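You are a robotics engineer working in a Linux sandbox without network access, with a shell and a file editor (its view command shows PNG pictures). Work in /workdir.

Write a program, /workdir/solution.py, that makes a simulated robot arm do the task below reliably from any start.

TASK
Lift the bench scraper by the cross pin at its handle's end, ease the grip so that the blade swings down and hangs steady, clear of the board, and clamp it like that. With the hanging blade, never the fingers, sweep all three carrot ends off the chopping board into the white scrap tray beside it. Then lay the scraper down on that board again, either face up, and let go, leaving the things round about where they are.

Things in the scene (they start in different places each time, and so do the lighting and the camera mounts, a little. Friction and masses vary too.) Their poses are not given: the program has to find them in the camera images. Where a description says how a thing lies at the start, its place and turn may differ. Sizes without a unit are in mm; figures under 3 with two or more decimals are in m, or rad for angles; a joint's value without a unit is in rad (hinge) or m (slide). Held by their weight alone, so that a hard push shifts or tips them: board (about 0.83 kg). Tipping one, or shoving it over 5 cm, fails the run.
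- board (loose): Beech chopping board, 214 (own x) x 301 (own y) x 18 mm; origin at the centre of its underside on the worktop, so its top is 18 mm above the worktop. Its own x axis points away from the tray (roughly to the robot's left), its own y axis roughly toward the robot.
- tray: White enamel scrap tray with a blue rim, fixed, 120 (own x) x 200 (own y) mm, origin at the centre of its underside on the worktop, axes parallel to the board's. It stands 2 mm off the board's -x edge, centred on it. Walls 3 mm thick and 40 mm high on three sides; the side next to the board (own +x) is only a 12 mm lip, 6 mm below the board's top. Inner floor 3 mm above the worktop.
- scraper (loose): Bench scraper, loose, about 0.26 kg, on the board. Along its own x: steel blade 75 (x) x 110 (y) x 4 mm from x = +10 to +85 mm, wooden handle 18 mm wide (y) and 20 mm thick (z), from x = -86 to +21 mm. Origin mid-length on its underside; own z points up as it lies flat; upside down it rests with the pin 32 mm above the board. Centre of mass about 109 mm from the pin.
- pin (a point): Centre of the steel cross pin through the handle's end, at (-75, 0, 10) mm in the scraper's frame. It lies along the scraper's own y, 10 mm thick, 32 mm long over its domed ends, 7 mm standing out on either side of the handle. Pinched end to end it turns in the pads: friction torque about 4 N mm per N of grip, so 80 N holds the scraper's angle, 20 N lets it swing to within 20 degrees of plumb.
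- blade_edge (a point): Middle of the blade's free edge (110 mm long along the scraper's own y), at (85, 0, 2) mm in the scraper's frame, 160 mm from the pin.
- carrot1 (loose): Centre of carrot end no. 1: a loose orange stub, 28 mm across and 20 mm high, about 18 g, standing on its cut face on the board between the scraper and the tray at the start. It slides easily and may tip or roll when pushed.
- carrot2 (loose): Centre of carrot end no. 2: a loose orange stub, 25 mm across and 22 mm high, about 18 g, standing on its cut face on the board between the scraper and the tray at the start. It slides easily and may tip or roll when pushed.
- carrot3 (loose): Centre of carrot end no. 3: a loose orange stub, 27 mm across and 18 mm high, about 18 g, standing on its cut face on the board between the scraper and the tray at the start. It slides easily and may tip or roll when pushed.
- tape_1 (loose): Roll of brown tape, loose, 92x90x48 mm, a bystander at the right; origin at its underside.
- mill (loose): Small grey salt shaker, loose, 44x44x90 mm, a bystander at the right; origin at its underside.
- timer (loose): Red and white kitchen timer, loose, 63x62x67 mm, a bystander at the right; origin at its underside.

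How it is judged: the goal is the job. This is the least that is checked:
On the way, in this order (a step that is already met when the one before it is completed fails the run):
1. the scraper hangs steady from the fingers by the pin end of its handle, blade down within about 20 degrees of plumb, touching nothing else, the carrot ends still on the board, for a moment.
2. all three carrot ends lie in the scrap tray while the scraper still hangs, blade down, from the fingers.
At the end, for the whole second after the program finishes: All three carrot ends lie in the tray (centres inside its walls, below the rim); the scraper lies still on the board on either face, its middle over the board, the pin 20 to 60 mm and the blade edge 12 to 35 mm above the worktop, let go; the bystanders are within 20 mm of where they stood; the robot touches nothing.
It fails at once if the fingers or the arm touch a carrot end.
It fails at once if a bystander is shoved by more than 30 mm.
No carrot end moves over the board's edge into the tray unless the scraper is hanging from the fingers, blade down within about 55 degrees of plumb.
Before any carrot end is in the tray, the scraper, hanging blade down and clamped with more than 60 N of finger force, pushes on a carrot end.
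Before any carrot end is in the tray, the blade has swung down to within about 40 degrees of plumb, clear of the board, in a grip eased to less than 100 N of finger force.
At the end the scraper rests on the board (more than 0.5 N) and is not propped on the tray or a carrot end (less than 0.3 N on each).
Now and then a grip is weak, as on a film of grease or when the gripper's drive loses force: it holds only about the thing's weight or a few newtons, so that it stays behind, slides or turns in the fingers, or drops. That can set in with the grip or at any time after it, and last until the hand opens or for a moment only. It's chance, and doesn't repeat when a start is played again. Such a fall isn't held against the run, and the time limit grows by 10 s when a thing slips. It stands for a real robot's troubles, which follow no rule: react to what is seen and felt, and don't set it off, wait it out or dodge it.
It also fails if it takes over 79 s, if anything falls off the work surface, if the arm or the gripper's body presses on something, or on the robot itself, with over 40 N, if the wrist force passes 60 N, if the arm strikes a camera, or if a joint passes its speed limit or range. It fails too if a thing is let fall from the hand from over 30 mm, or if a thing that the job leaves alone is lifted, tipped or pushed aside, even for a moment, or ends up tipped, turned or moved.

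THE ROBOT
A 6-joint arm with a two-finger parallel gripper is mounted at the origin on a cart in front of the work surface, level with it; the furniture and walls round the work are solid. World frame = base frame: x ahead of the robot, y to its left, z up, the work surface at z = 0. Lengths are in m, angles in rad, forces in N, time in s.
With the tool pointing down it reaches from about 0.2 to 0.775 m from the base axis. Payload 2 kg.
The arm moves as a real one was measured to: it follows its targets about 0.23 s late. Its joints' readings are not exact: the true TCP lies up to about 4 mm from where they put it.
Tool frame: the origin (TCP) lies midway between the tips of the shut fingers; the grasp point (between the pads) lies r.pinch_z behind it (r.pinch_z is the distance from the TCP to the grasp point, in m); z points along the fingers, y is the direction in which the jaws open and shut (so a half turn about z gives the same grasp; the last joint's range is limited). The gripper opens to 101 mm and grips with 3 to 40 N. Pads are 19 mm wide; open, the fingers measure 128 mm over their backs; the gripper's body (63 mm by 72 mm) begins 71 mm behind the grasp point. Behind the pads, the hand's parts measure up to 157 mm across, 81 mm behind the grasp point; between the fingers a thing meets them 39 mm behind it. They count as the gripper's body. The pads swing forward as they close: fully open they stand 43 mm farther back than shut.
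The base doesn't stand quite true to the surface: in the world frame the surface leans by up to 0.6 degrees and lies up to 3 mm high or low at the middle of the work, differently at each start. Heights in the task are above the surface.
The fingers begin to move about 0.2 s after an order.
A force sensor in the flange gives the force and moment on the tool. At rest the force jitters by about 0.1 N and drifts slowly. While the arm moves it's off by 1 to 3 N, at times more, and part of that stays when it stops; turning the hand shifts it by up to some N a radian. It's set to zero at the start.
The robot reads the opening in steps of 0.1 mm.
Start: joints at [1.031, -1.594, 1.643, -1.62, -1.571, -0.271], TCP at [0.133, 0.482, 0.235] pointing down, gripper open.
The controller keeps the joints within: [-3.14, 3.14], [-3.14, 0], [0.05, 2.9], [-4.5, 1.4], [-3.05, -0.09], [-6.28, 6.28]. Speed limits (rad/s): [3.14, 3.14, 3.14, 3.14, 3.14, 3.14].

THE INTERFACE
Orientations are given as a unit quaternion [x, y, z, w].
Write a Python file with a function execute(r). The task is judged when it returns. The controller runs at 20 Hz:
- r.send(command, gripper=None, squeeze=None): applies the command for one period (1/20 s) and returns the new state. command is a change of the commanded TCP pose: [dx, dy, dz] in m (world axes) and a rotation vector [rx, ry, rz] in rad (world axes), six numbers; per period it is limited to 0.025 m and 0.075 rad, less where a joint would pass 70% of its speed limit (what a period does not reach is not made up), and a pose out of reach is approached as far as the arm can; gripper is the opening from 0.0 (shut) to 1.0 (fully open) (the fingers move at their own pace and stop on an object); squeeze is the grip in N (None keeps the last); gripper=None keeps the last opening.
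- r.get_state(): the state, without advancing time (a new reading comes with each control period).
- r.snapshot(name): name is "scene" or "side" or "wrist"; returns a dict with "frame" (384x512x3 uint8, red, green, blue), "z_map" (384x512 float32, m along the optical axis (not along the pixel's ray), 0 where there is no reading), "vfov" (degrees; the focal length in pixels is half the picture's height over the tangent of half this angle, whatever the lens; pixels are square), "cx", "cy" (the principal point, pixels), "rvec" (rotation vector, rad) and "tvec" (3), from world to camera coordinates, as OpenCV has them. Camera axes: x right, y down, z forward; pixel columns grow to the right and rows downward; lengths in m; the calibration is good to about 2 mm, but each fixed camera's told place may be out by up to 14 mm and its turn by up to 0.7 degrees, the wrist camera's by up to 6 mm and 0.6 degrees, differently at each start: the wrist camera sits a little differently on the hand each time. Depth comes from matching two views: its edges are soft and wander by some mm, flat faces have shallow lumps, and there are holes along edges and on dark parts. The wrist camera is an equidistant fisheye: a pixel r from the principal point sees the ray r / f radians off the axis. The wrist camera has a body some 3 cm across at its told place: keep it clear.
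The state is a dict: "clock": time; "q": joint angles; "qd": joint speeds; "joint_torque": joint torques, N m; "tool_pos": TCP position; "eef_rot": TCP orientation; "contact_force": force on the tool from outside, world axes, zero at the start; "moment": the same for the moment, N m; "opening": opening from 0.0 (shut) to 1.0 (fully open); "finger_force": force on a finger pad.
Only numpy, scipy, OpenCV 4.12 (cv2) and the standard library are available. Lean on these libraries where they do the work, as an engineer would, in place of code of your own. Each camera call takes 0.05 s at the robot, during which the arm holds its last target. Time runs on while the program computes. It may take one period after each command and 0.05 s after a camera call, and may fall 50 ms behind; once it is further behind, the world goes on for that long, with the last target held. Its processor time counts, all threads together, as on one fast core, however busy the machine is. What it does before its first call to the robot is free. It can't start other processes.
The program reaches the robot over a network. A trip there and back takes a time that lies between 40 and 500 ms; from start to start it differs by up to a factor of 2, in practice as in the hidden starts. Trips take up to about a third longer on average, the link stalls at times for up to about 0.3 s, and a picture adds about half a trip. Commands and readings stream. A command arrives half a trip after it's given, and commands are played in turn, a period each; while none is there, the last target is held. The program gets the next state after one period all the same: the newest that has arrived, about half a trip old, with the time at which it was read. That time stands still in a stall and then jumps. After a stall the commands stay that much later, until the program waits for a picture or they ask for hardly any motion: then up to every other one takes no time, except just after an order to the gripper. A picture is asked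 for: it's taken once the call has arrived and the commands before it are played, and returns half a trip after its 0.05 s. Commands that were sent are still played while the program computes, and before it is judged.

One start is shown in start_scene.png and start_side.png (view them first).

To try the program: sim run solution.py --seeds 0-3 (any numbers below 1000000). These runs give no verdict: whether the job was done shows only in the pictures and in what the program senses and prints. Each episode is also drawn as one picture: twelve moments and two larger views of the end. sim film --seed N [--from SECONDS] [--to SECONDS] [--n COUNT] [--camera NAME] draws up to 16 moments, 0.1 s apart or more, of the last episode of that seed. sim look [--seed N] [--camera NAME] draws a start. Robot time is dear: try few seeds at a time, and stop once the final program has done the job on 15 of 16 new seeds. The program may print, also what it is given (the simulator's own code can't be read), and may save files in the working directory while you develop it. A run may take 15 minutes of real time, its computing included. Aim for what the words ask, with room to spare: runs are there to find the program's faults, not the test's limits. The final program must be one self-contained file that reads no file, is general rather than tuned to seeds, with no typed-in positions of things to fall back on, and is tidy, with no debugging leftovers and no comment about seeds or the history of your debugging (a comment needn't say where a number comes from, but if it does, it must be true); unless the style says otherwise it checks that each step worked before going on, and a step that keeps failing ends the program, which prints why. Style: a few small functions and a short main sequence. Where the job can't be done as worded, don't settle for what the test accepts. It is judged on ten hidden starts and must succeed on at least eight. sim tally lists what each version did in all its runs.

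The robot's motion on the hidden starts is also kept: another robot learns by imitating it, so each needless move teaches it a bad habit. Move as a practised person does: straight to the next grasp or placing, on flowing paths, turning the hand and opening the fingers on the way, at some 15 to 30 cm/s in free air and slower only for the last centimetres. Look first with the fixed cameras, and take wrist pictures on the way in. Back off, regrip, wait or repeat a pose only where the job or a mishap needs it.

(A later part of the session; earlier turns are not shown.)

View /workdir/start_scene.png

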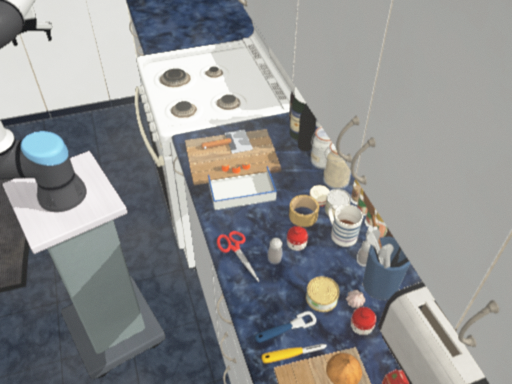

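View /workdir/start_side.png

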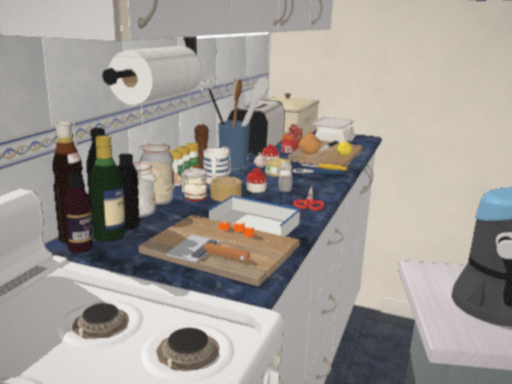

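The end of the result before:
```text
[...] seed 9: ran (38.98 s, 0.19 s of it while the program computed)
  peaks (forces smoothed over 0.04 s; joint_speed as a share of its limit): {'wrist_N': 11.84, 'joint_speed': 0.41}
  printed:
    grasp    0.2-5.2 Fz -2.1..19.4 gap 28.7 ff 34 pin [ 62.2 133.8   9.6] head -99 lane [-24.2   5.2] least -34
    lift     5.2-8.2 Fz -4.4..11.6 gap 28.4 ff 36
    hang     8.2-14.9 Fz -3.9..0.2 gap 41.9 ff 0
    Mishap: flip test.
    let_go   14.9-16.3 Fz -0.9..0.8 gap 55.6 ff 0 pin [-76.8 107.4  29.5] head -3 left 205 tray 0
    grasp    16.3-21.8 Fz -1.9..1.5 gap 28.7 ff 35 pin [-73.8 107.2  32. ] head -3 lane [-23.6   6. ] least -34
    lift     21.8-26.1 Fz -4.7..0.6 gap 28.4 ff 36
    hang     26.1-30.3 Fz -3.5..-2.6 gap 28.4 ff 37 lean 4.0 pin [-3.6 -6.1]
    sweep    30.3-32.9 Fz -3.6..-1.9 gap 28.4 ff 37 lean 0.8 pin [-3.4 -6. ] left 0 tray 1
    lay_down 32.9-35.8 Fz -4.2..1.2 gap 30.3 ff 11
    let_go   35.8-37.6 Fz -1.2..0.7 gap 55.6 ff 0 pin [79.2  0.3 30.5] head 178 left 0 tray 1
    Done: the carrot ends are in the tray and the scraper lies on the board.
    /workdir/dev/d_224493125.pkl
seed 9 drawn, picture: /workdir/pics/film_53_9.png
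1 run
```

```bash
cd /workdir; sed -n '14,50p;195,480p' solution.py; awk 'length>104' solution.py
```

```text

# The things.
BOARD_HALF = np.array([0.107, 0.1505])
BOARD_THICKNESS = 0.018
TRAY_LENGTH, TRAY_HALF_INSIDE = 0.120, 0.097
BLADE_HALF = 0.055
HANDLE_LENGTH, HANDLE_HALF = 0.107, 0.010
PIN_TO_EDGE, PIN_TO_END = 0.160, 0.011

# The hand: the wrist camera's nominal mount and a landmark on the housing, in the tool frame.
CAMERA_ROT = Rotation.from_rotvec([-0.29311, -0.29163, 1.55066]).as_matrix()
CAMERA_POS = np.array([0.08036, 0.01473, -0.17309])
HOUSING_FACE_X, HOUSING_EDGE_Z = 0.0137, -0.0925
WRIST_ROOM = 0.06                    # the wrist's radius plus a margin
FULL_GAP = 0.101
OPEN = 0.55
CLAMP = 40.0                         # squeeze, N
EASED = (5.0, 3.0)                   # the second only if the pin turns too stiffly for the first
FIRM = 31.0                          # least pad force of a sound clamp, N
PIN_GAP = (0.025, 0.035)             # finger gap with the pin pinched end to end
EMPTY_GAP = 0.008

# The motion.
PERIOD = 0.05
TURN_SPEED = 1.2
PIN_DEPTH = 0.007                    # the pin is pinched this far behind the TCP
PIN_ASIDE = 0.002                    # and this far off the pads' centre line, where it may slide
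LEAST_DEPTH = 0.0015                 # any nearer the fingertips, the hold is not trusted
LOOK_HEIGHT = 0.13                   # TCP above the pin for the wrist picture
HANG_HEIGHT = 0.181                  # TCP above the board while the blade swings down
BLADE_GAP = 0.006                    # blade edge above the board while sweeping
MAX_LEAN = np.radians(16)
STEADY = 0.018                       # spread of the wrist moment once the blade is still, N m
ATTEMPTS, SWEEPS = 4, 3

Scraper = namedtuple("Scraper", "pin axis")          # lying, in board coordinates
Hold = namedtuple("Hold", "lean pin edge")           # hanging, (x, z) in the tool frame
    near_board = mask & (abs(p[..., :2]) < BOARD_HALF + 0.02).all(2)
    in_tray = (mask & (abs(p[..., 0] + BOARD_HALF[0] + TRAY_LENGTH / 2) < TRAY_LENGTH / 2)
               & (abs(p[..., 1]) < TRAY_HALF_INSIDE))
    parts = [p[part] for part in blobs(near_board, 15)]
    parts = [part for part in parts
             if np.median(part[:, 0]) > -BOARD_HALF[0] and np.median(part[:, 2]) > 0.003]
    return np.vstack([np.empty((0, 3))] + parts), in_tray.sum() >= 5


def find_hold(view):
    """How the scraper sits in the raised hand, from the handle's face toward the camera."""
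    strip = view.in_tool[view.warm & (abs(view.in_tool[..., 1]) < 0.006)][:, [0, 2]]
    reach = np.linalg.norm(strip, axis=1)
    face = strip[(reach > 0.025) & (reach < 0.06) & (strip[:, 1] > -0.03)]
    if len(face) < 50:
        raise Slip("the handle is not in the hand")
    axis, middle = cv2.fitLine(face.astype(np.float32), cv2.DIST_WELSCH, 0.002, 1e-5, 1e-3).reshape(2, 2)
    axis *= np.sign(axis @ middle)
    normal = np.array([axis[1], -axis[0]])
    end = np.percentile(strip[reach < 0.04] @ axis, 3)
    pin = axis * (end + PIN_TO_END) + normal * (middle @ normal - HANDLE_HALF)
    return Hold(np.arctan2(*axis), pin, pin + axis * PIN_TO_EDGE - normal * HANDLE_HALF)


class Scene:
    """What is known of the work, in board coordinates so that the cameras' errors cancel."""

    def __init__(self, r):
        self.r = r
        self.error = None
        self.seen_in_tray = False
        view = View(r.snapshot("side"))
        self.board = self.side_board = Board(view)
        self.read(view)
        x, y, z = self.board.local(view.points).transpose(2, 0, 1)
        cabinet = y[(z > 0.4) & (abs(x + 0.03) < 0.13) & (y < 0)]
        self.least_y = np.percentile(cabinet, 97) + WRIST_ROOM if len(cabinet) else -np.inf

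    def read(self, view):
        self.scraper = find_scraper(view, self.side_board)
        self.carrots, in_tray = find_carrots(view, self.side_board, self.scraper)
        self.seen_in_tray |= in_tray

    def add_carrots(self, wrist_view):
        """Tipped carrot ends show better from above than from the side."""
        carrots, in_tray = find_carrots(wrist_view, self.board)
        self.carrots = np.vstack([self.carrots, carrots])
        self.seen_in_tray |= in_tray

    def side_look(self):
        self.read(View(self.r.snapshot("side")))

    def wrist_look(self):
        shot = self.r.snapshot("wrist")
        if self.error is None:
            self.error = mount_error(shot)
        return View(shot, self.error)

    def lane(self):
        """Where the blade starts (x) and the line it follows (y) to take the carrot ends along."""
        if not len(self.carrots):
            return -0.1, max(0.0, self.least_y)
        far, near = np.percentile(self.carrots[:, 1], [0.5, 99.5])
        lowest, highest = near - BLADE_HALF - 0.004, far + BLADE_HALF + 0.004
        y = max(lowest, min(highest, max((far + near) / 2, self.least_y)))
        limit = TRAY_HALF_INSIDE - BLADE_HALF - 0.005
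        return np.percentile(self.carrots[:, 0], 98) + 0.025, np.clip(y, -limit, limit)


# ---------------------------------------------------------------- moving

def orientation(pose):
    return Rotation.from_euler("ZYX", [pose[3], -pose[4], np.pi])


class Arm:
    """Streams poses and grip orders, and raises Slip when a held scraper leaves the fingers."""

    def __init__(self, r):
        self.r = r
        self.state = r.get_state()
        self.rotation = Rotation.from_quat(self.state["eef_rot"])
        self.pose = np.r_[self.state["tool_pos"], self.rotation.as_euler("ZYX")[0], 0.0]
        self.holding = False

    @property
    def gap(self):
        return self.state["opening"] * FULL_GAP

    def step(self, pose=None, **grip):
        pose = self.pose if pose is None else pose
        rotation = orientation(pose)
        turn = (rotation * self.rotation.inv()).as_rotvec()
        self.state = self.r.send(np.r_[pose[:3] - self.pose[:3], turn], **grip)
        self.pose, self.rotation = pose, rotation
        if self.holding and self.gap < EMPTY_GAP:
            self.holding = False
            raise Slip("the scraper slid out of the fingers")

    def plan(self, legs):
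        """One pose a period along (pose, speed) legs, with corners, start and stop rounded."""
        knots = np.array([self.pose] + [pose for pose, _ in legs])
        moves = np.diff(knots, axis=0)
        travel = np.linalg.norm(moves[:, :3], axis=1) / [speed for _, speed in legs]
        times = np.r_[0, np.cumsum(np.maximum(travel, np.hypot(*moves[:, 3:].T) / TURN_SPEED))]
        window = np.hanning(15)[1:-1]
        pad = (len(window) - 1) * PERIOD
        clock = np.arange(PERIOD - pad, times[-1] + pad + PERIOD, PERIOD)
        return np.array([np.convolve(np.interp(clock, times, knot), window / window.sum(), "valid")
                         for knot in knots.T]).T

    def move(self, legs, **grip):
        for pose in self.plan(legs):
            self.step(pose, **grip)
            grip = {}

    def work_fingers(self, done, **grip):
        """Gives a grip order and stays until done() holds, for 2 s at most."""
        for _ in range(40):
            self.step(**grip)
            grip = {}
            if done():
                return

    def check_clamp(self):
        force = self.state["finger_force"]
        if not PIN_GAP[0] < self.gap < PIN_GAP[1] or force < FIRM:
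            raise Slip(f"unsound grip ({self.gap * 1000:.0f} mm, {force:.0f} N)")


def heading(scraper):
    return np.arctan2(scraper.axis[1], scraper.axis[0])


def blade_pose(board, hold, x, y, height=BLADE_GAP):
    """The pose that puts the hanging blade's edge at a board point, facing the tray."""
    return board.pose([x + hold.edge[0], y, height + hold.edge[1]])


# ---------------------------------------------------------------- the steps

def grasp(arm, scene):
    """Goes over the pin, finds it exactly with the wrist camera and pinches it end to end."""
    rough = scene.scraper
    if rough is None:
        raise Failure("the scraper is not in view")
    over = rough.pin + 0.02 * rough.axis + [0, 0, LOOK_HEIGHT]
    if over[1] < scene.least_y - 0.01:
        raise Failure("the pin lies under the wall cabinet, where the wrist has no room")
    arm.move([(scene.board.pose(over, heading(rough)), 0.3)], gripper=OPEN, squeeze=CLAMP)
    view = scene.wrist_look()
    if scene.board is scene.side_board:
        scene.board = Board(view)
    scraper = find_scraper(view, scene.board)
    if scraper is None:
        raise Slip("the wrist camera does not see the scraper")
    scene.scraper = scraper
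    pinch = scraper.pin + PIN_ASIDE * scraper.axis * [1, 1, 0] - [0, 0, PIN_DEPTH]
    pinch = scene.board.pose(pinch, heading(scraper))
    arm.move([(pinch + [0, 0, 0.03, 0, 0], 0.2), (pinch, 0.07)])
    arm.work_fingers(lambda: arm.state["finger_force"] > FIRM, gripper=0.0)
    arm.check_clamp()
    arm.holding = True


def lift(arm, scene):
    """Raises the pin in an arc about the blade's edge, then turns to the start of the lane."""
    scraper, legs = scene.scraper, []
    for ahead, up, speed in ((0.002, 0.03, 0.12), (0.028, 0.10, 0.2), (0.078, 0.145, 0.2),
                             (0.10, HANG_HEIGHT, 0.2)):
        x, y, _ = scraper.pin + ahead * scraper.axis
        z = min(scraper.pin[2] + up, HANG_HEIGHT)
        legs.append((scene.board.pose([x, max(y, scene.least_y), z], heading(scraper)), speed))
    x, y = scene.lane()
    arm.move(legs + [(scene.board.pose([x + 0.015, y, HANG_HEIGHT]), 0.2)])
    arm.check_clamp()


def settle(arm):
    """Stays until the wrist no longer feels the blade swinging."""
    swing = {}
    for _ in range(80):
        arm.step()
        arm.check_clamp()
        swing[arm.state["clock"]] = arm.rotation.inv().apply(arm.state["moment"])[1]
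        if len(swing) >= 10 and np.std(list(swing.values())[-10:]) < STEADY:
            return
    raise Slip("the blade does not come to rest")


def hang(arm, scene):
    """Eases the grip so that the blade swings down, clamps it, and returns how it hangs at rest."""
    for eased in EASED:
        easing = eased + (0.65 * CLAMP - eased) * np.cos(np.linspace(0, np.pi / 2, 30)) ** 2
        for squeeze in np.r_[easing, np.full(6, eased), np.linspace(eased, CLAMP, 8)]:
            arm.step(squeeze=squeeze)
        arm.work_fingers(lambda: arm.state["finger_force"] > FIRM)
        settle(arm)
        view = scene.wrist_look()
        scene.board, hold = Board(view), find_hold(view)
        if -hold.pin[1] < LEAST_DEPTH:
            raise Slip("the pin has slid to the fingertips")
        if abs(hold.lean) < MAX_LEAN:
            return hold
    raise Slip(f"the blade hangs {np.degrees(hold.lean):.0f} degrees off plumb")


def sweep(arm, scene, hold):
    """Pushes the carrot ends over the board's edge, again if the cameras see any left."""
    legs = []
    for _ in range(SWEEPS):
        if not len(scene.carrots):
            break
        x, y = scene.lane()
        if legs:
            legs = [(arm.pose + [0, 0, 0.03, 0, 0], 0.15),
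                    (blade_pose(scene.board, hold, x + 0.005, y, 0.036), 0.2)]
        end = -BOARD_HALF[0] - 0.03
        legs += [(blade_pose(scene.board, hold, x, y), 0.08),
                 (blade_pose(scene.board, hold, end, y), 0.09)]
        reached = blade_pose(scene.board, hold, x - 0.01, y)
        for pose in arm.plan(legs):
            arm.step(pose)
            if scene.board.local(pose[:3])[0] > scene.board.local(reached[:3])[0]:
                arm.check_clamp()
        scene.side_look()
        view = scene.wrist_look()
        scene.add_carrots(view)
        hold = find_hold(view)
    return hold


def lay_down(arm, scene, hold):
    """Swings the blade forward so that it cannot jam upright, and lowers the pin about its edge."""
    x, y, _ = scene.board.local(arm.pose[:3])
    x = max(x - hold.edge[0] + 0.01, -BOARD_HALF[0] + 0.015)
    y = max(y, scene.least_y + 0.025)
    first = max(hold.lean, np.radians(15))
    pitch = np.clip(np.radians(26) - hold.lean, 0, np.radians(20))
    legs = []
    for share in np.linspace(0, 1, 11):
        lean = first + (np.pi / 2 - first) * share
        back = PIN_TO_EDGE * np.sin(lean) - HANDLE_HALF * np.cos(lean) + min(0.04 * share, 0.015)
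        up = PIN_TO_EDGE * np.cos(lean) + HANDLE_HALF * np.sin(lean)
        up += max(hold.pin[1] + 0.002, -PIN_DEPTH)
        pose = scene.board.pose([x + back, y, up], pitch=pitch * np.clip(1.25 - 1.6 * share, 0, 1))
        legs.append((pose, 0.16 if 0 < share < 1 else 0.1))
    path = arm.plan(legs)
    for i, pose in enumerate(path):
        arm.step(pose, squeeze=CLAMP / 4 if i == len(path) * 2 // 3 else None)


def set_down_for_regrip(arm, scene):
    """Lays a badly held scraper behind the carrot ends, so that opening does not drop it."""
    try:
        hold = find_hold(scene.wrist_look())
        x, y = scene.lane()
        arm.move([(blade_pose(scene.board, hold, x - 0.015, y, height), 0.12)
                  for height in (0.03, BLADE_GAP)])
        lay_down(arm, scene, hold)
    except Slip as why:
        print(f"While setting it down: {why}.")


def let_go(arm, scene):
    """Opens the fingers, rises clear and looks where everything lies."""
    arm.holding = False
    arm.work_fingers(lambda: arm.gap > PIN_GAP[1], gripper=OPEN)
    clear = max(arm.pose[2], scene.board.origin[2] + 0.11)
    arm.move([(np.r_[arm.pose[:2], clear, arm.pose[3], 0.0], 0.2)])
    scene.side_look()
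    if scene.scraper is None:
        scene.scraper = find_scraper(scene.wrist_look(), scene.board)


def job_done(scene):
    """No carrot end is left, and the scraper lies on the board, clear of the tray."""
    if len(scene.carrots) or scene.scraper is None:
        return False
    if not scene.seen_in_tray:
        raise Failure("the carrot ends are neither on the board nor seen in the tray")
    pin, axis = scene.scraper
    middle, edge = pin + axis * 0.075, pin + axis * PIN_TO_EDGE
    corner = edge[0] - BLADE_HALF * abs(axis[1])
    return ((abs(middle[:2]) < BOARD_HALF - 0.01).all() and 0 < pin[2] < 0.04
            and min(pin[0] - PIN_TO_END, corner) > -BOARD_HALF[0])
    axis, middle = cv2.fitLine(face.astype(np.float32), cv2.DIST_WELSCH, 0.002, 1e-5, 1e-3).reshape(2, 2)
```

```bash
cd /workdir; python3 - <<'E'
s=open('solution.py').read()
def rep(a,b):
    global s
    assert s.count(a)==1,a
    s=s.replace(a,b)
rep('''    if len(face) < 50:
''','''    butt = strip[reach < 0.04]
    if min(len(face), len(butt)) < 50:
''')
rep('''    axis, middle = cv2.fitLine(face.astype(np.float32), cv2.DIST_WELSCH, 0.002, 1e-5, 1e-3).reshape(2, 2)
''','''    line = cv2.fitLine(face.astype(np.float32), cv2.DIST_WELSCH, 0.002, 1e-5, 1e-3)
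    axis, middle = line.reshape(2, 2)
''')
rep("strip[reach < 0.04] @ axis","butt @ axis")
rep('''for 2 s at most."""
        for _ in range(40):''','''for 1.5 s at most."""
        for _ in range(30):''')
open('solution.py','w').write(s)
E
sim run solution.py --seeds 100-107
```

```text
seed 100: ran (21.0 s)
  peaks (forces smoothed over 0.04 s; joint_speed as a share of its limit): {'wrist_N': 10.4, 'joint_speed': 0.35}
  printed:
    Done: the carrot ends are in the tray and the scraper lies on the board.
seed 101: ran (22.32 s)
  peaks (forces smoothed over 0.04 s; joint_speed as a share of its limit): {'wrist_N': 10.9, 'joint_speed': 0.35}
  printed:
    Done: the carrot ends are in the tray and the scraper lies on the board.
seed 102: ran (21.59 s)
  peaks (forces smoothed over 0.04 s; joint_speed as a share of its limit): {'wrist_N': 12.57, 'joint_speed': 0.35}
  printed:
    Done: the carrot ends are in the tray and the scraper lies on the board.
seed 103: ran (21.11 s)
  peaks (forces smoothed over 0.04 s; joint_speed as a share of its limit): {'wrist_N': 12.76, 'joint_speed': 0.35}
  printed:
    Done: the carrot ends are in the tray and the scraper lies on the board.
seed 104: ran (21.87 s)
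  peaks (forces smoothed over 0.04 s; joint_speed as a share of its limit): {'wrist_N': 12.18, 'joint_speed': 0.35}
  printed:
    Done: the carrot ends are in the tray and the scraper lies on the board.
seed 105: ran (20.72 s)
  peaks (forces smoothed over 0.04 s; joint_speed as a share of its limit): {'wrist_N': 11.27, 'joint_speed': 0.35}
  printed:
    Done: the carrot ends are in the tray and the scraper lies on the board.
seed 106: ran (20.8 s)
  peaks (forces smoothed over 0.04 s; joint_speed as a share of its limit): {'wrist_N': 14.01, 'joint_speed': 0.35}
  printed:
    Done: the carrot ends are in the tray and the scraper lies on the board.
seed 107: ran (21.28 s)
  peaks (forces smoothed over 0.04 s; joint_speed as a share of its limit): {'wrist_N': 10.87, 'joint_speed': 0.35}
  printed:
    Done: the carrot ends are in the tray and the scraper lies on the board.
seed 100 drawn, picture: /workdir/pics/film_61_100.png
seed 101 drawn, picture: /workdir/pics/film_61_101.png
seed 102 drawn, picture: /workdir/pics/film_61_102.png
seed 103 drawn, picture: /workdir/pics/film_61_103.png
seed 104 drawn, picture: /workdir/pics/film_61_104.png
seed 105 drawn, picture: /workdir/pics/film_61_105.png
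seed 106 drawn, picture: /workdir/pics/film_61_106.png
seed 107 drawn, picture: /workdir/pics/film_61_107.png
8 run
```

```bash
cd /workdir; cat > dev/ends.py <<'E'
import cv2,glob,sys,numpy as np
T=[]
for f in sorted(glob.glob(sys.argv[1])):
    im=cv2.imread(f);a=im[675:925,100:500];b=cv2.resize(im[850:1020,770:1042],(400,250),interpolation=cv2.INTER_CUBIC)
    t=np.hstack([a,b]);cv2.putText(t,f[-7:-4],(5,240),0,.7,(0,255,255),2);T.append(t)
cv2.imwrite('dev/a.png',np.vstack([np.hstack(T[i:i+2]) for i in range(0,len(T),2)]))
E
python3 dev/ends.py 'pics/film_61_*'; sim film --seed 106 --from 5 --to 19.5 --n 16 --camera side; cp $(ls -t pics/part* | head -1) dev/b.png
```

View /workdir/dev/a.png

View /workdir/dev/b.png

```text
picture: /workdir/pics/part_2_106.png
```

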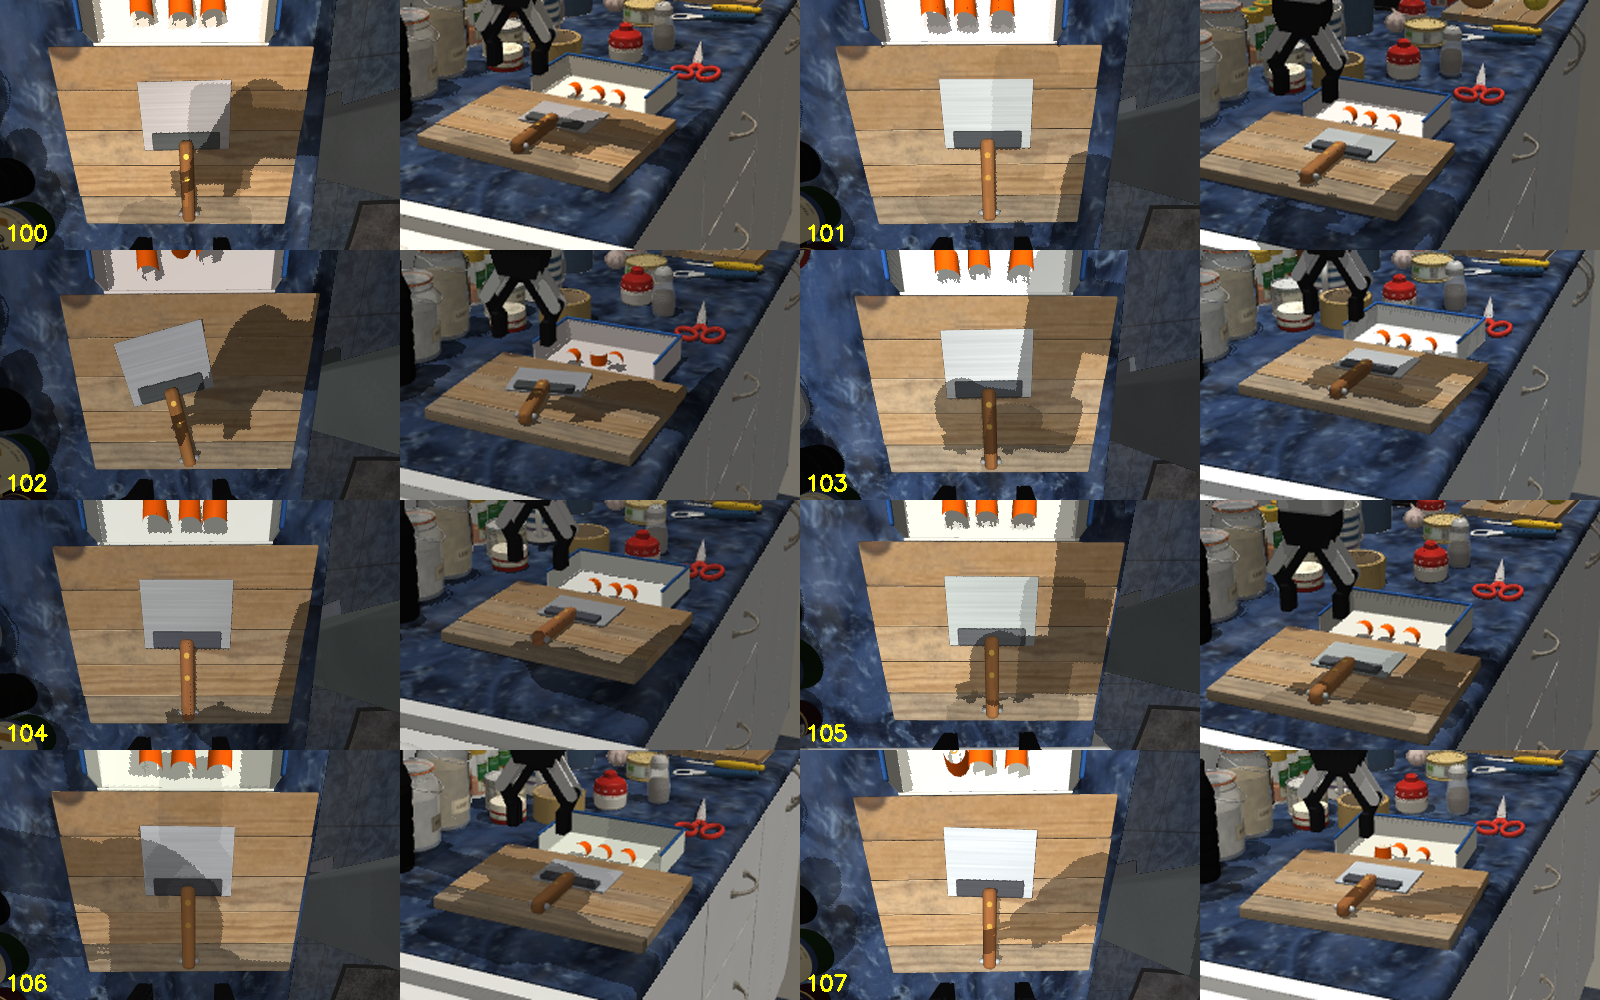

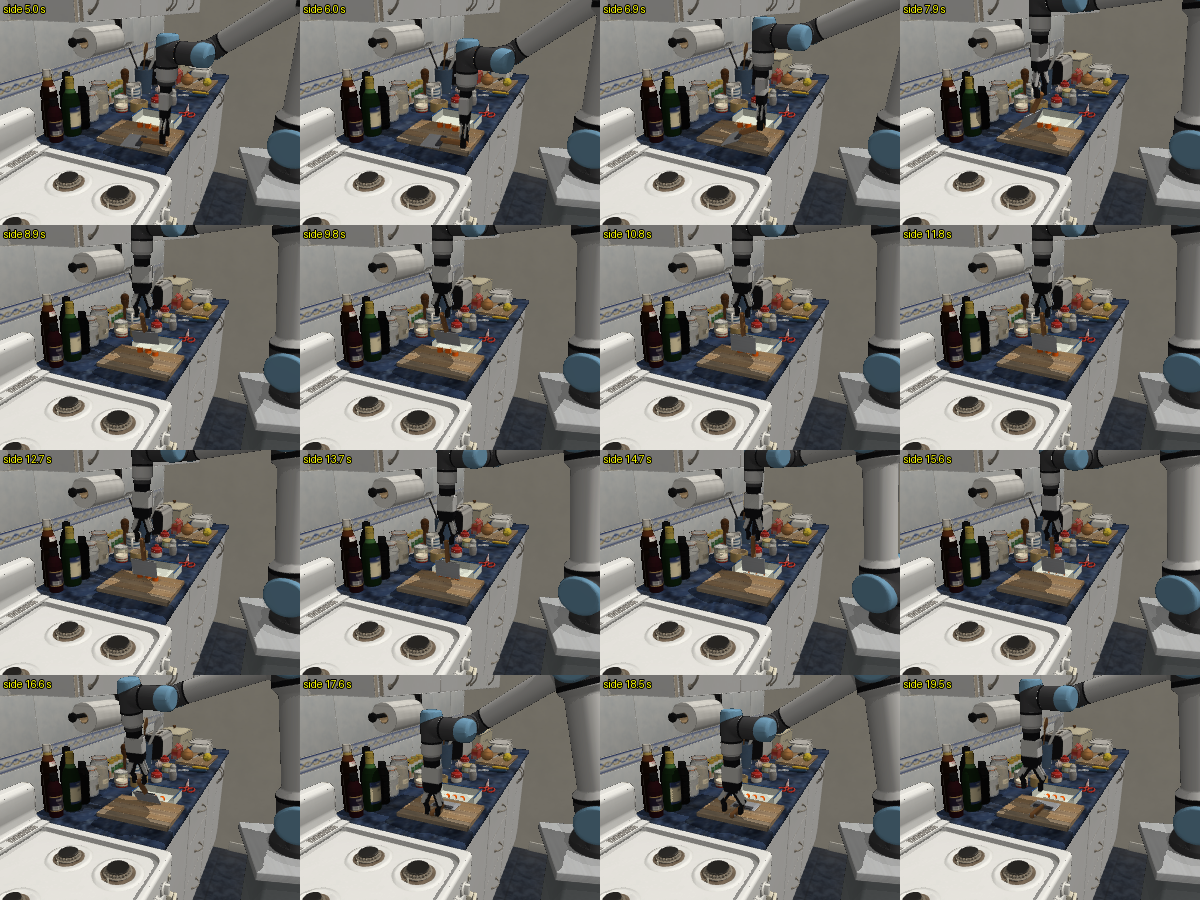

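```bash
cd /workdir; sim film --seed 102 --from 12.5 --to 20 --n 16 --camera wrist; cp $(ls -t pics/part* | head -1) dev/b.png; sim run solution.py --seeds 108-115; python3 dev/ends.py "$(ls -t pics/film_*_115.png | head -1 | sed 's/115.png/*/')"
```

View /workdir/dev/b.png

View /workdir/dev/a.png

```text
picture: /workdir/pics/part_3_102.png
seed 108: ran (20.86 s)
  peaks (forces smoothed over 0.04 s; joint_speed as a share of its limit): {'wrist_N': 10.17, 'joint_speed': 0.35}
  printed:
    Done: the carrot ends are in the tray and the scraper lies on the board.
seed 109: ran (21.77 s)
  peaks (forces smoothed over 0.04 s; joint_speed as a share of its limit): {'wrist_N': 10.53, 'joint_speed': 0.35}
  printed:
    Done: the carrot ends are in the tray and the scraper lies on the board.
seed 110: ran (21.4 s)
  peaks (forces smoothed over 0.04 s; joint_speed as a share of its limit): {'wrist_N': 12.19, 'joint_speed': 0.35}
  printed:
    Done: the carrot ends are in the tray and the scraper lies on the board.
seed 111: ran (21.6 s)
  peaks (forces smoothed over 0.04 s; joint_speed as a share of its limit): {'wrist_N': 11.05, 'joint_speed': 0.35}
  printed:
    Done: the carrot ends are in the tray and the scraper lies on the board.
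seed 112: ran (21.65 s)
  peaks (forces smoothed over 0.04 s; joint_speed as a share of its limit): {'wrist_N': 11.64, 'joint_speed': 0.35}
  printed:
    Done: the carrot ends are in the tray and the scraper lies on the board.
seed 113: ran (20.93 s)
  peaks (forces smoothed over 0.04 s; joint_speed as a share of its limit): {'wrist_N': 11.18, 'joint_speed': 0.35}
  printed:
    Done: the carrot ends are in the tray and the scraper lies on the board.
seed 114: ran (20.37 s)
  peaks (forces smoothed over 0.04 s; joint_speed as a share of its limit): {'wrist_N': 11.51, 'joint_speed': 0.34}
  printed:
    Done: the carrot ends are in the tray and the scraper lies on the board.
seed 115: ran (21.23 s)
  peaks (forces smoothed over 0.04 s; joint_speed as a share of its limit): {'wrist_N': 10.95, 'joint_speed': 0.35}
  printed:
    Done: the carrot ends are in the tray and the scraper lies on the board.
seed 108 drawn, picture: /workdir/pics/film_69_108.png
seed 109 drawn, picture: /workdir/pics/film_69_109.png
seed 110 drawn, picture: /workdir/pics/film_69_110.png
seed 111 drawn, picture: /workdir/pics/film_69_111.png
seed 112 drawn, picture: /workdir/pics/film_69_112.png
seed 113 drawn, picture: /workdir/pics/film_69_113.png
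seed 114 drawn, picture: /workdir/pics/film_69_114.png
seed 115 drawn, picture: /workdir/pics/film_69_115.png
8 run
```

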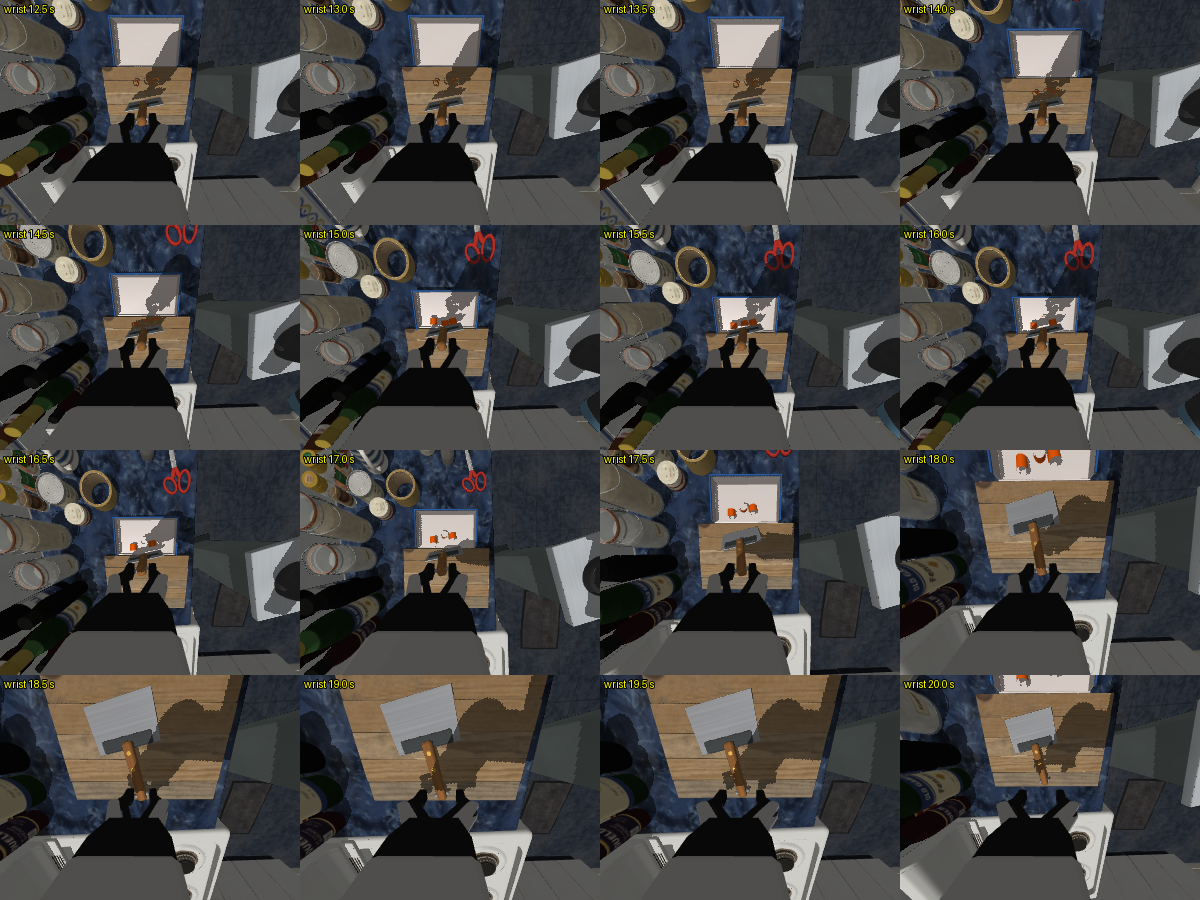

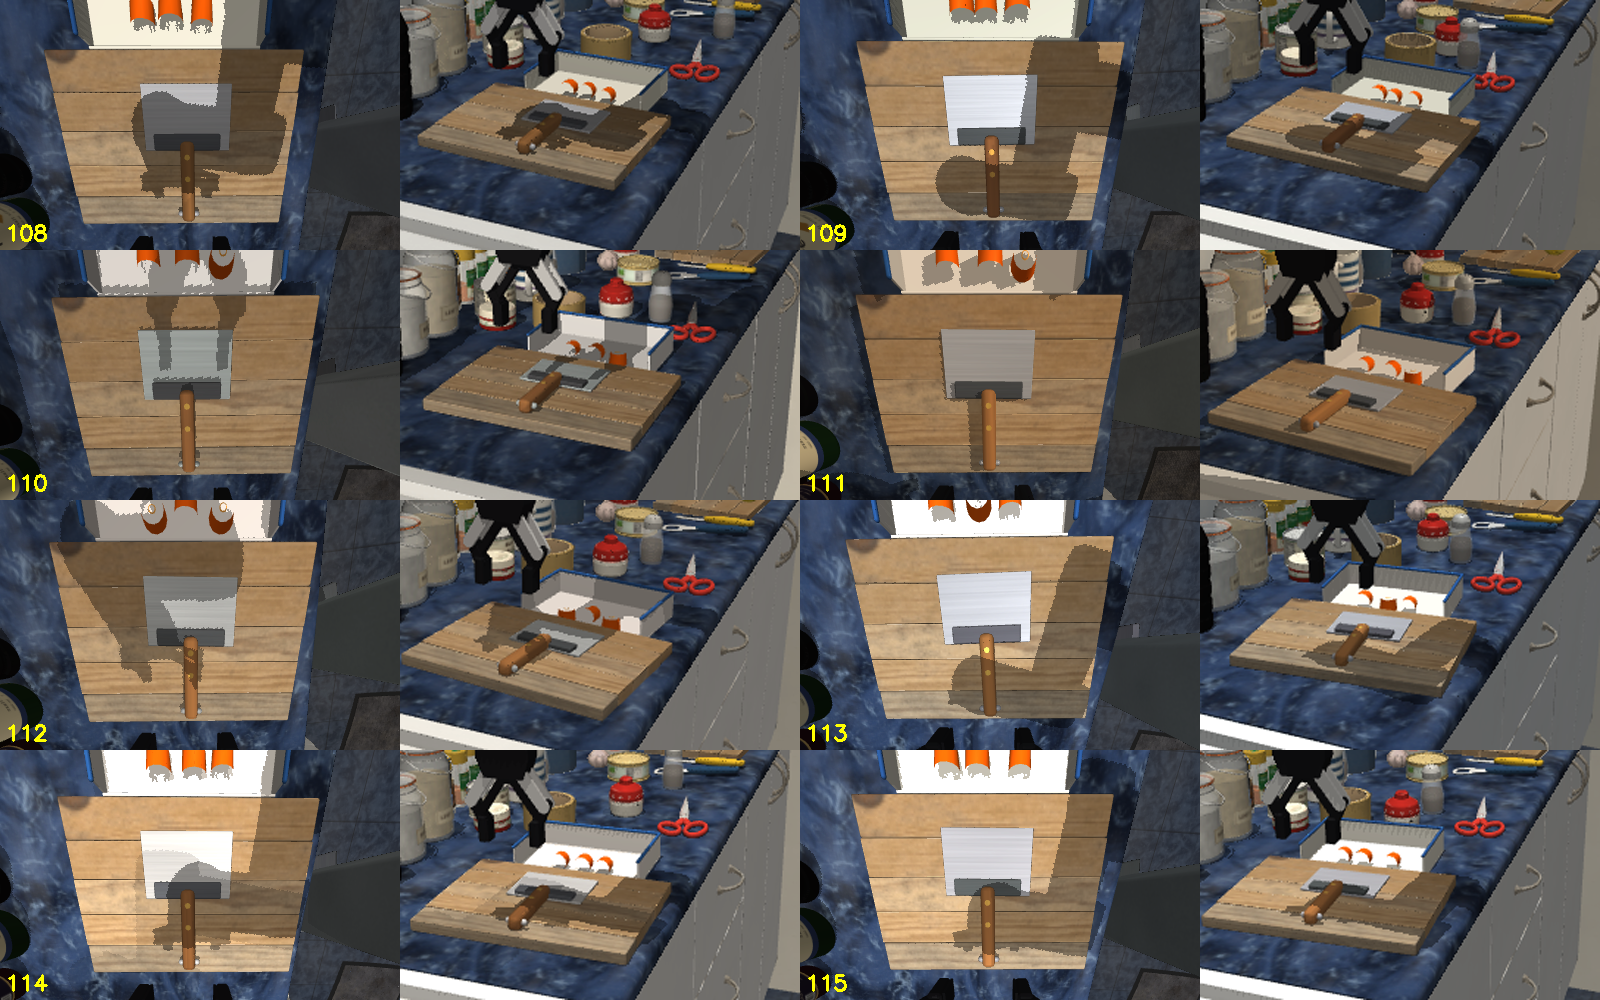

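```bash
cd /workdir; sim tally | tail -8; tail -26 solution.py; grep -nE "seed|open\(|pickle|debug" solution.py; rm -rf __pycache__
```

```text
version 18, dev/cycB.py: 1 runs, on seeds 19; peak wrist force 11 N, highest fall 37 mm, largest shift of a thing to be left alone 0 mm
version 19, dev/cycA.py: 1 runs, on seeds 19; peak wrist force 11 N, highest fall 0 mm, largest shift of a thing to be left alone 0 mm
version 20, dev/cycB.py: 1 runs, on seeds 19; peak wrist force 11 N, highest fall 0 mm, largest shift of a thing to be left alone 0 mm
version 21, dev/cycA.py: 2 runs, on seeds 6,19; peak wrist force 11 N, highest fall 38 mm, largest shift of a thing to be left alone 0 mm
version 22, dev/rep.py: 3 runs, on seeds 5-7; peak wrist force 11 N, highest fall 0 mm, largest shift of a thing to be left alone 0 mm
version 23, dev/f_17.py: 1 runs, on seeds 17; peak wrist force 12 N, highest fall 2 mm, largest shift of a thing to be left alone 0 mm
version 24, dev/flip.py: 1 runs, on seeds 9; peak wrist force 12 N, highest fall 38 mm, largest shift of a thing to be left alone 0 mm
version 25, solution.py as it stands: 16 runs, on seeds 100-115; peak wrist force 14 N, highest fall 4 mm, largest shift of a thing to be left alone 0 mm
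            and min(pin[0] - PIN_TO_END, corner) > -BOARD_HALF[0])


def execute(r):
    try:
        arm, scene = Arm(r), Scene(r)
        if not len(scene.carrots):
            raise Failure("no carrot ends are seen on the board")
        for _ in range(ATTEMPTS):
            try:
                grasp(arm, scene)
                lift(arm, scene)
                hold = hang(arm, scene)
                hold = sweep(arm, scene, hold)
                lay_down(arm, scene, hold)
            except Slip as why:
                print(f"Mishap: {why}.")
                if arm.holding:
                    set_down_for_regrip(arm, scene)
            let_go(arm, scene)
            if job_done(scene):
                print("Done: the carrot ends are in the tray and the scraper lies on the board.")
                return
        raise Failure(f"the job is still not done after {ATTEMPTS} attempts")
    except Failure as why:
        print(f"Stopped: {why}.")
```

```bash
cd /workdir; sim tally | cut -c1-170
```

```text
versions 1-13: 38 runs
version 14, dev/f_18.py: 1 runs, on seeds 18; peak wrist force 12 N, highest fall 27 mm, largest shift of a thing to be left alone 0 mm
version 15, dev/f_19.py: 1 runs, on seeds 19; peak wrist force 11 N, highest fall 47 mm, largest shift of a thing to be left alone 0 mm
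version 16, dev/ease.py: 2 runs, on seeds 13,19; peak wrist force 12 N, highest fall 0 mm, largest shift of a thing to be left alone 0 mm
version 17, dev/cycA.py: 1 runs, on seeds 19; peak wrist force 11 N, highest fall 0 mm, largest shift of a thing to be left alone 0 mm
version 18, dev/cycB.py: 1 runs, on seeds 19; peak wrist force 11 N, highest fall 37 mm, largest shift of a thing to be left alone 0 mm
version 19, dev/cycA.py: 1 runs, on seeds 19; peak wrist force 11 N, highest fall 0 mm, largest shift of a thing to be left alone 0 mm
version 20, dev/cycB.py: 1 runs, on seeds 19; peak wrist force 11 N, highest fall 0 mm, largest shift of a thing to be left alone 0 mm
version 21, dev/cycA.py: 2 runs, on seeds 6,19; peak wrist force 11 N, highest fall 38 mm, largest shift of a thing to be left alone 0 mm
version 22, dev/rep.py: 3 runs, on seeds 5-7; peak wrist force 11 N, highest fall 0 mm, largest shift of a thing to be left alone 0 mm
version 23, dev/f_17.py: 1 runs, on seeds 17; peak wrist force 12 N, highest fall 2 mm, largest shift of a thing to be left alone 0 mm
version 24, dev/flip.py: 1 runs, on seeds 9; peak wrist force 12 N, highest fall 38 mm, largest shift of a thing to be left alone 0 mm
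version 25, solution.py as it stands: 16 runs, on seeds 100-115; peak wrist force 14 N, highest fall 4 mm, largest shift of a thing to be left alone 0 mm
```

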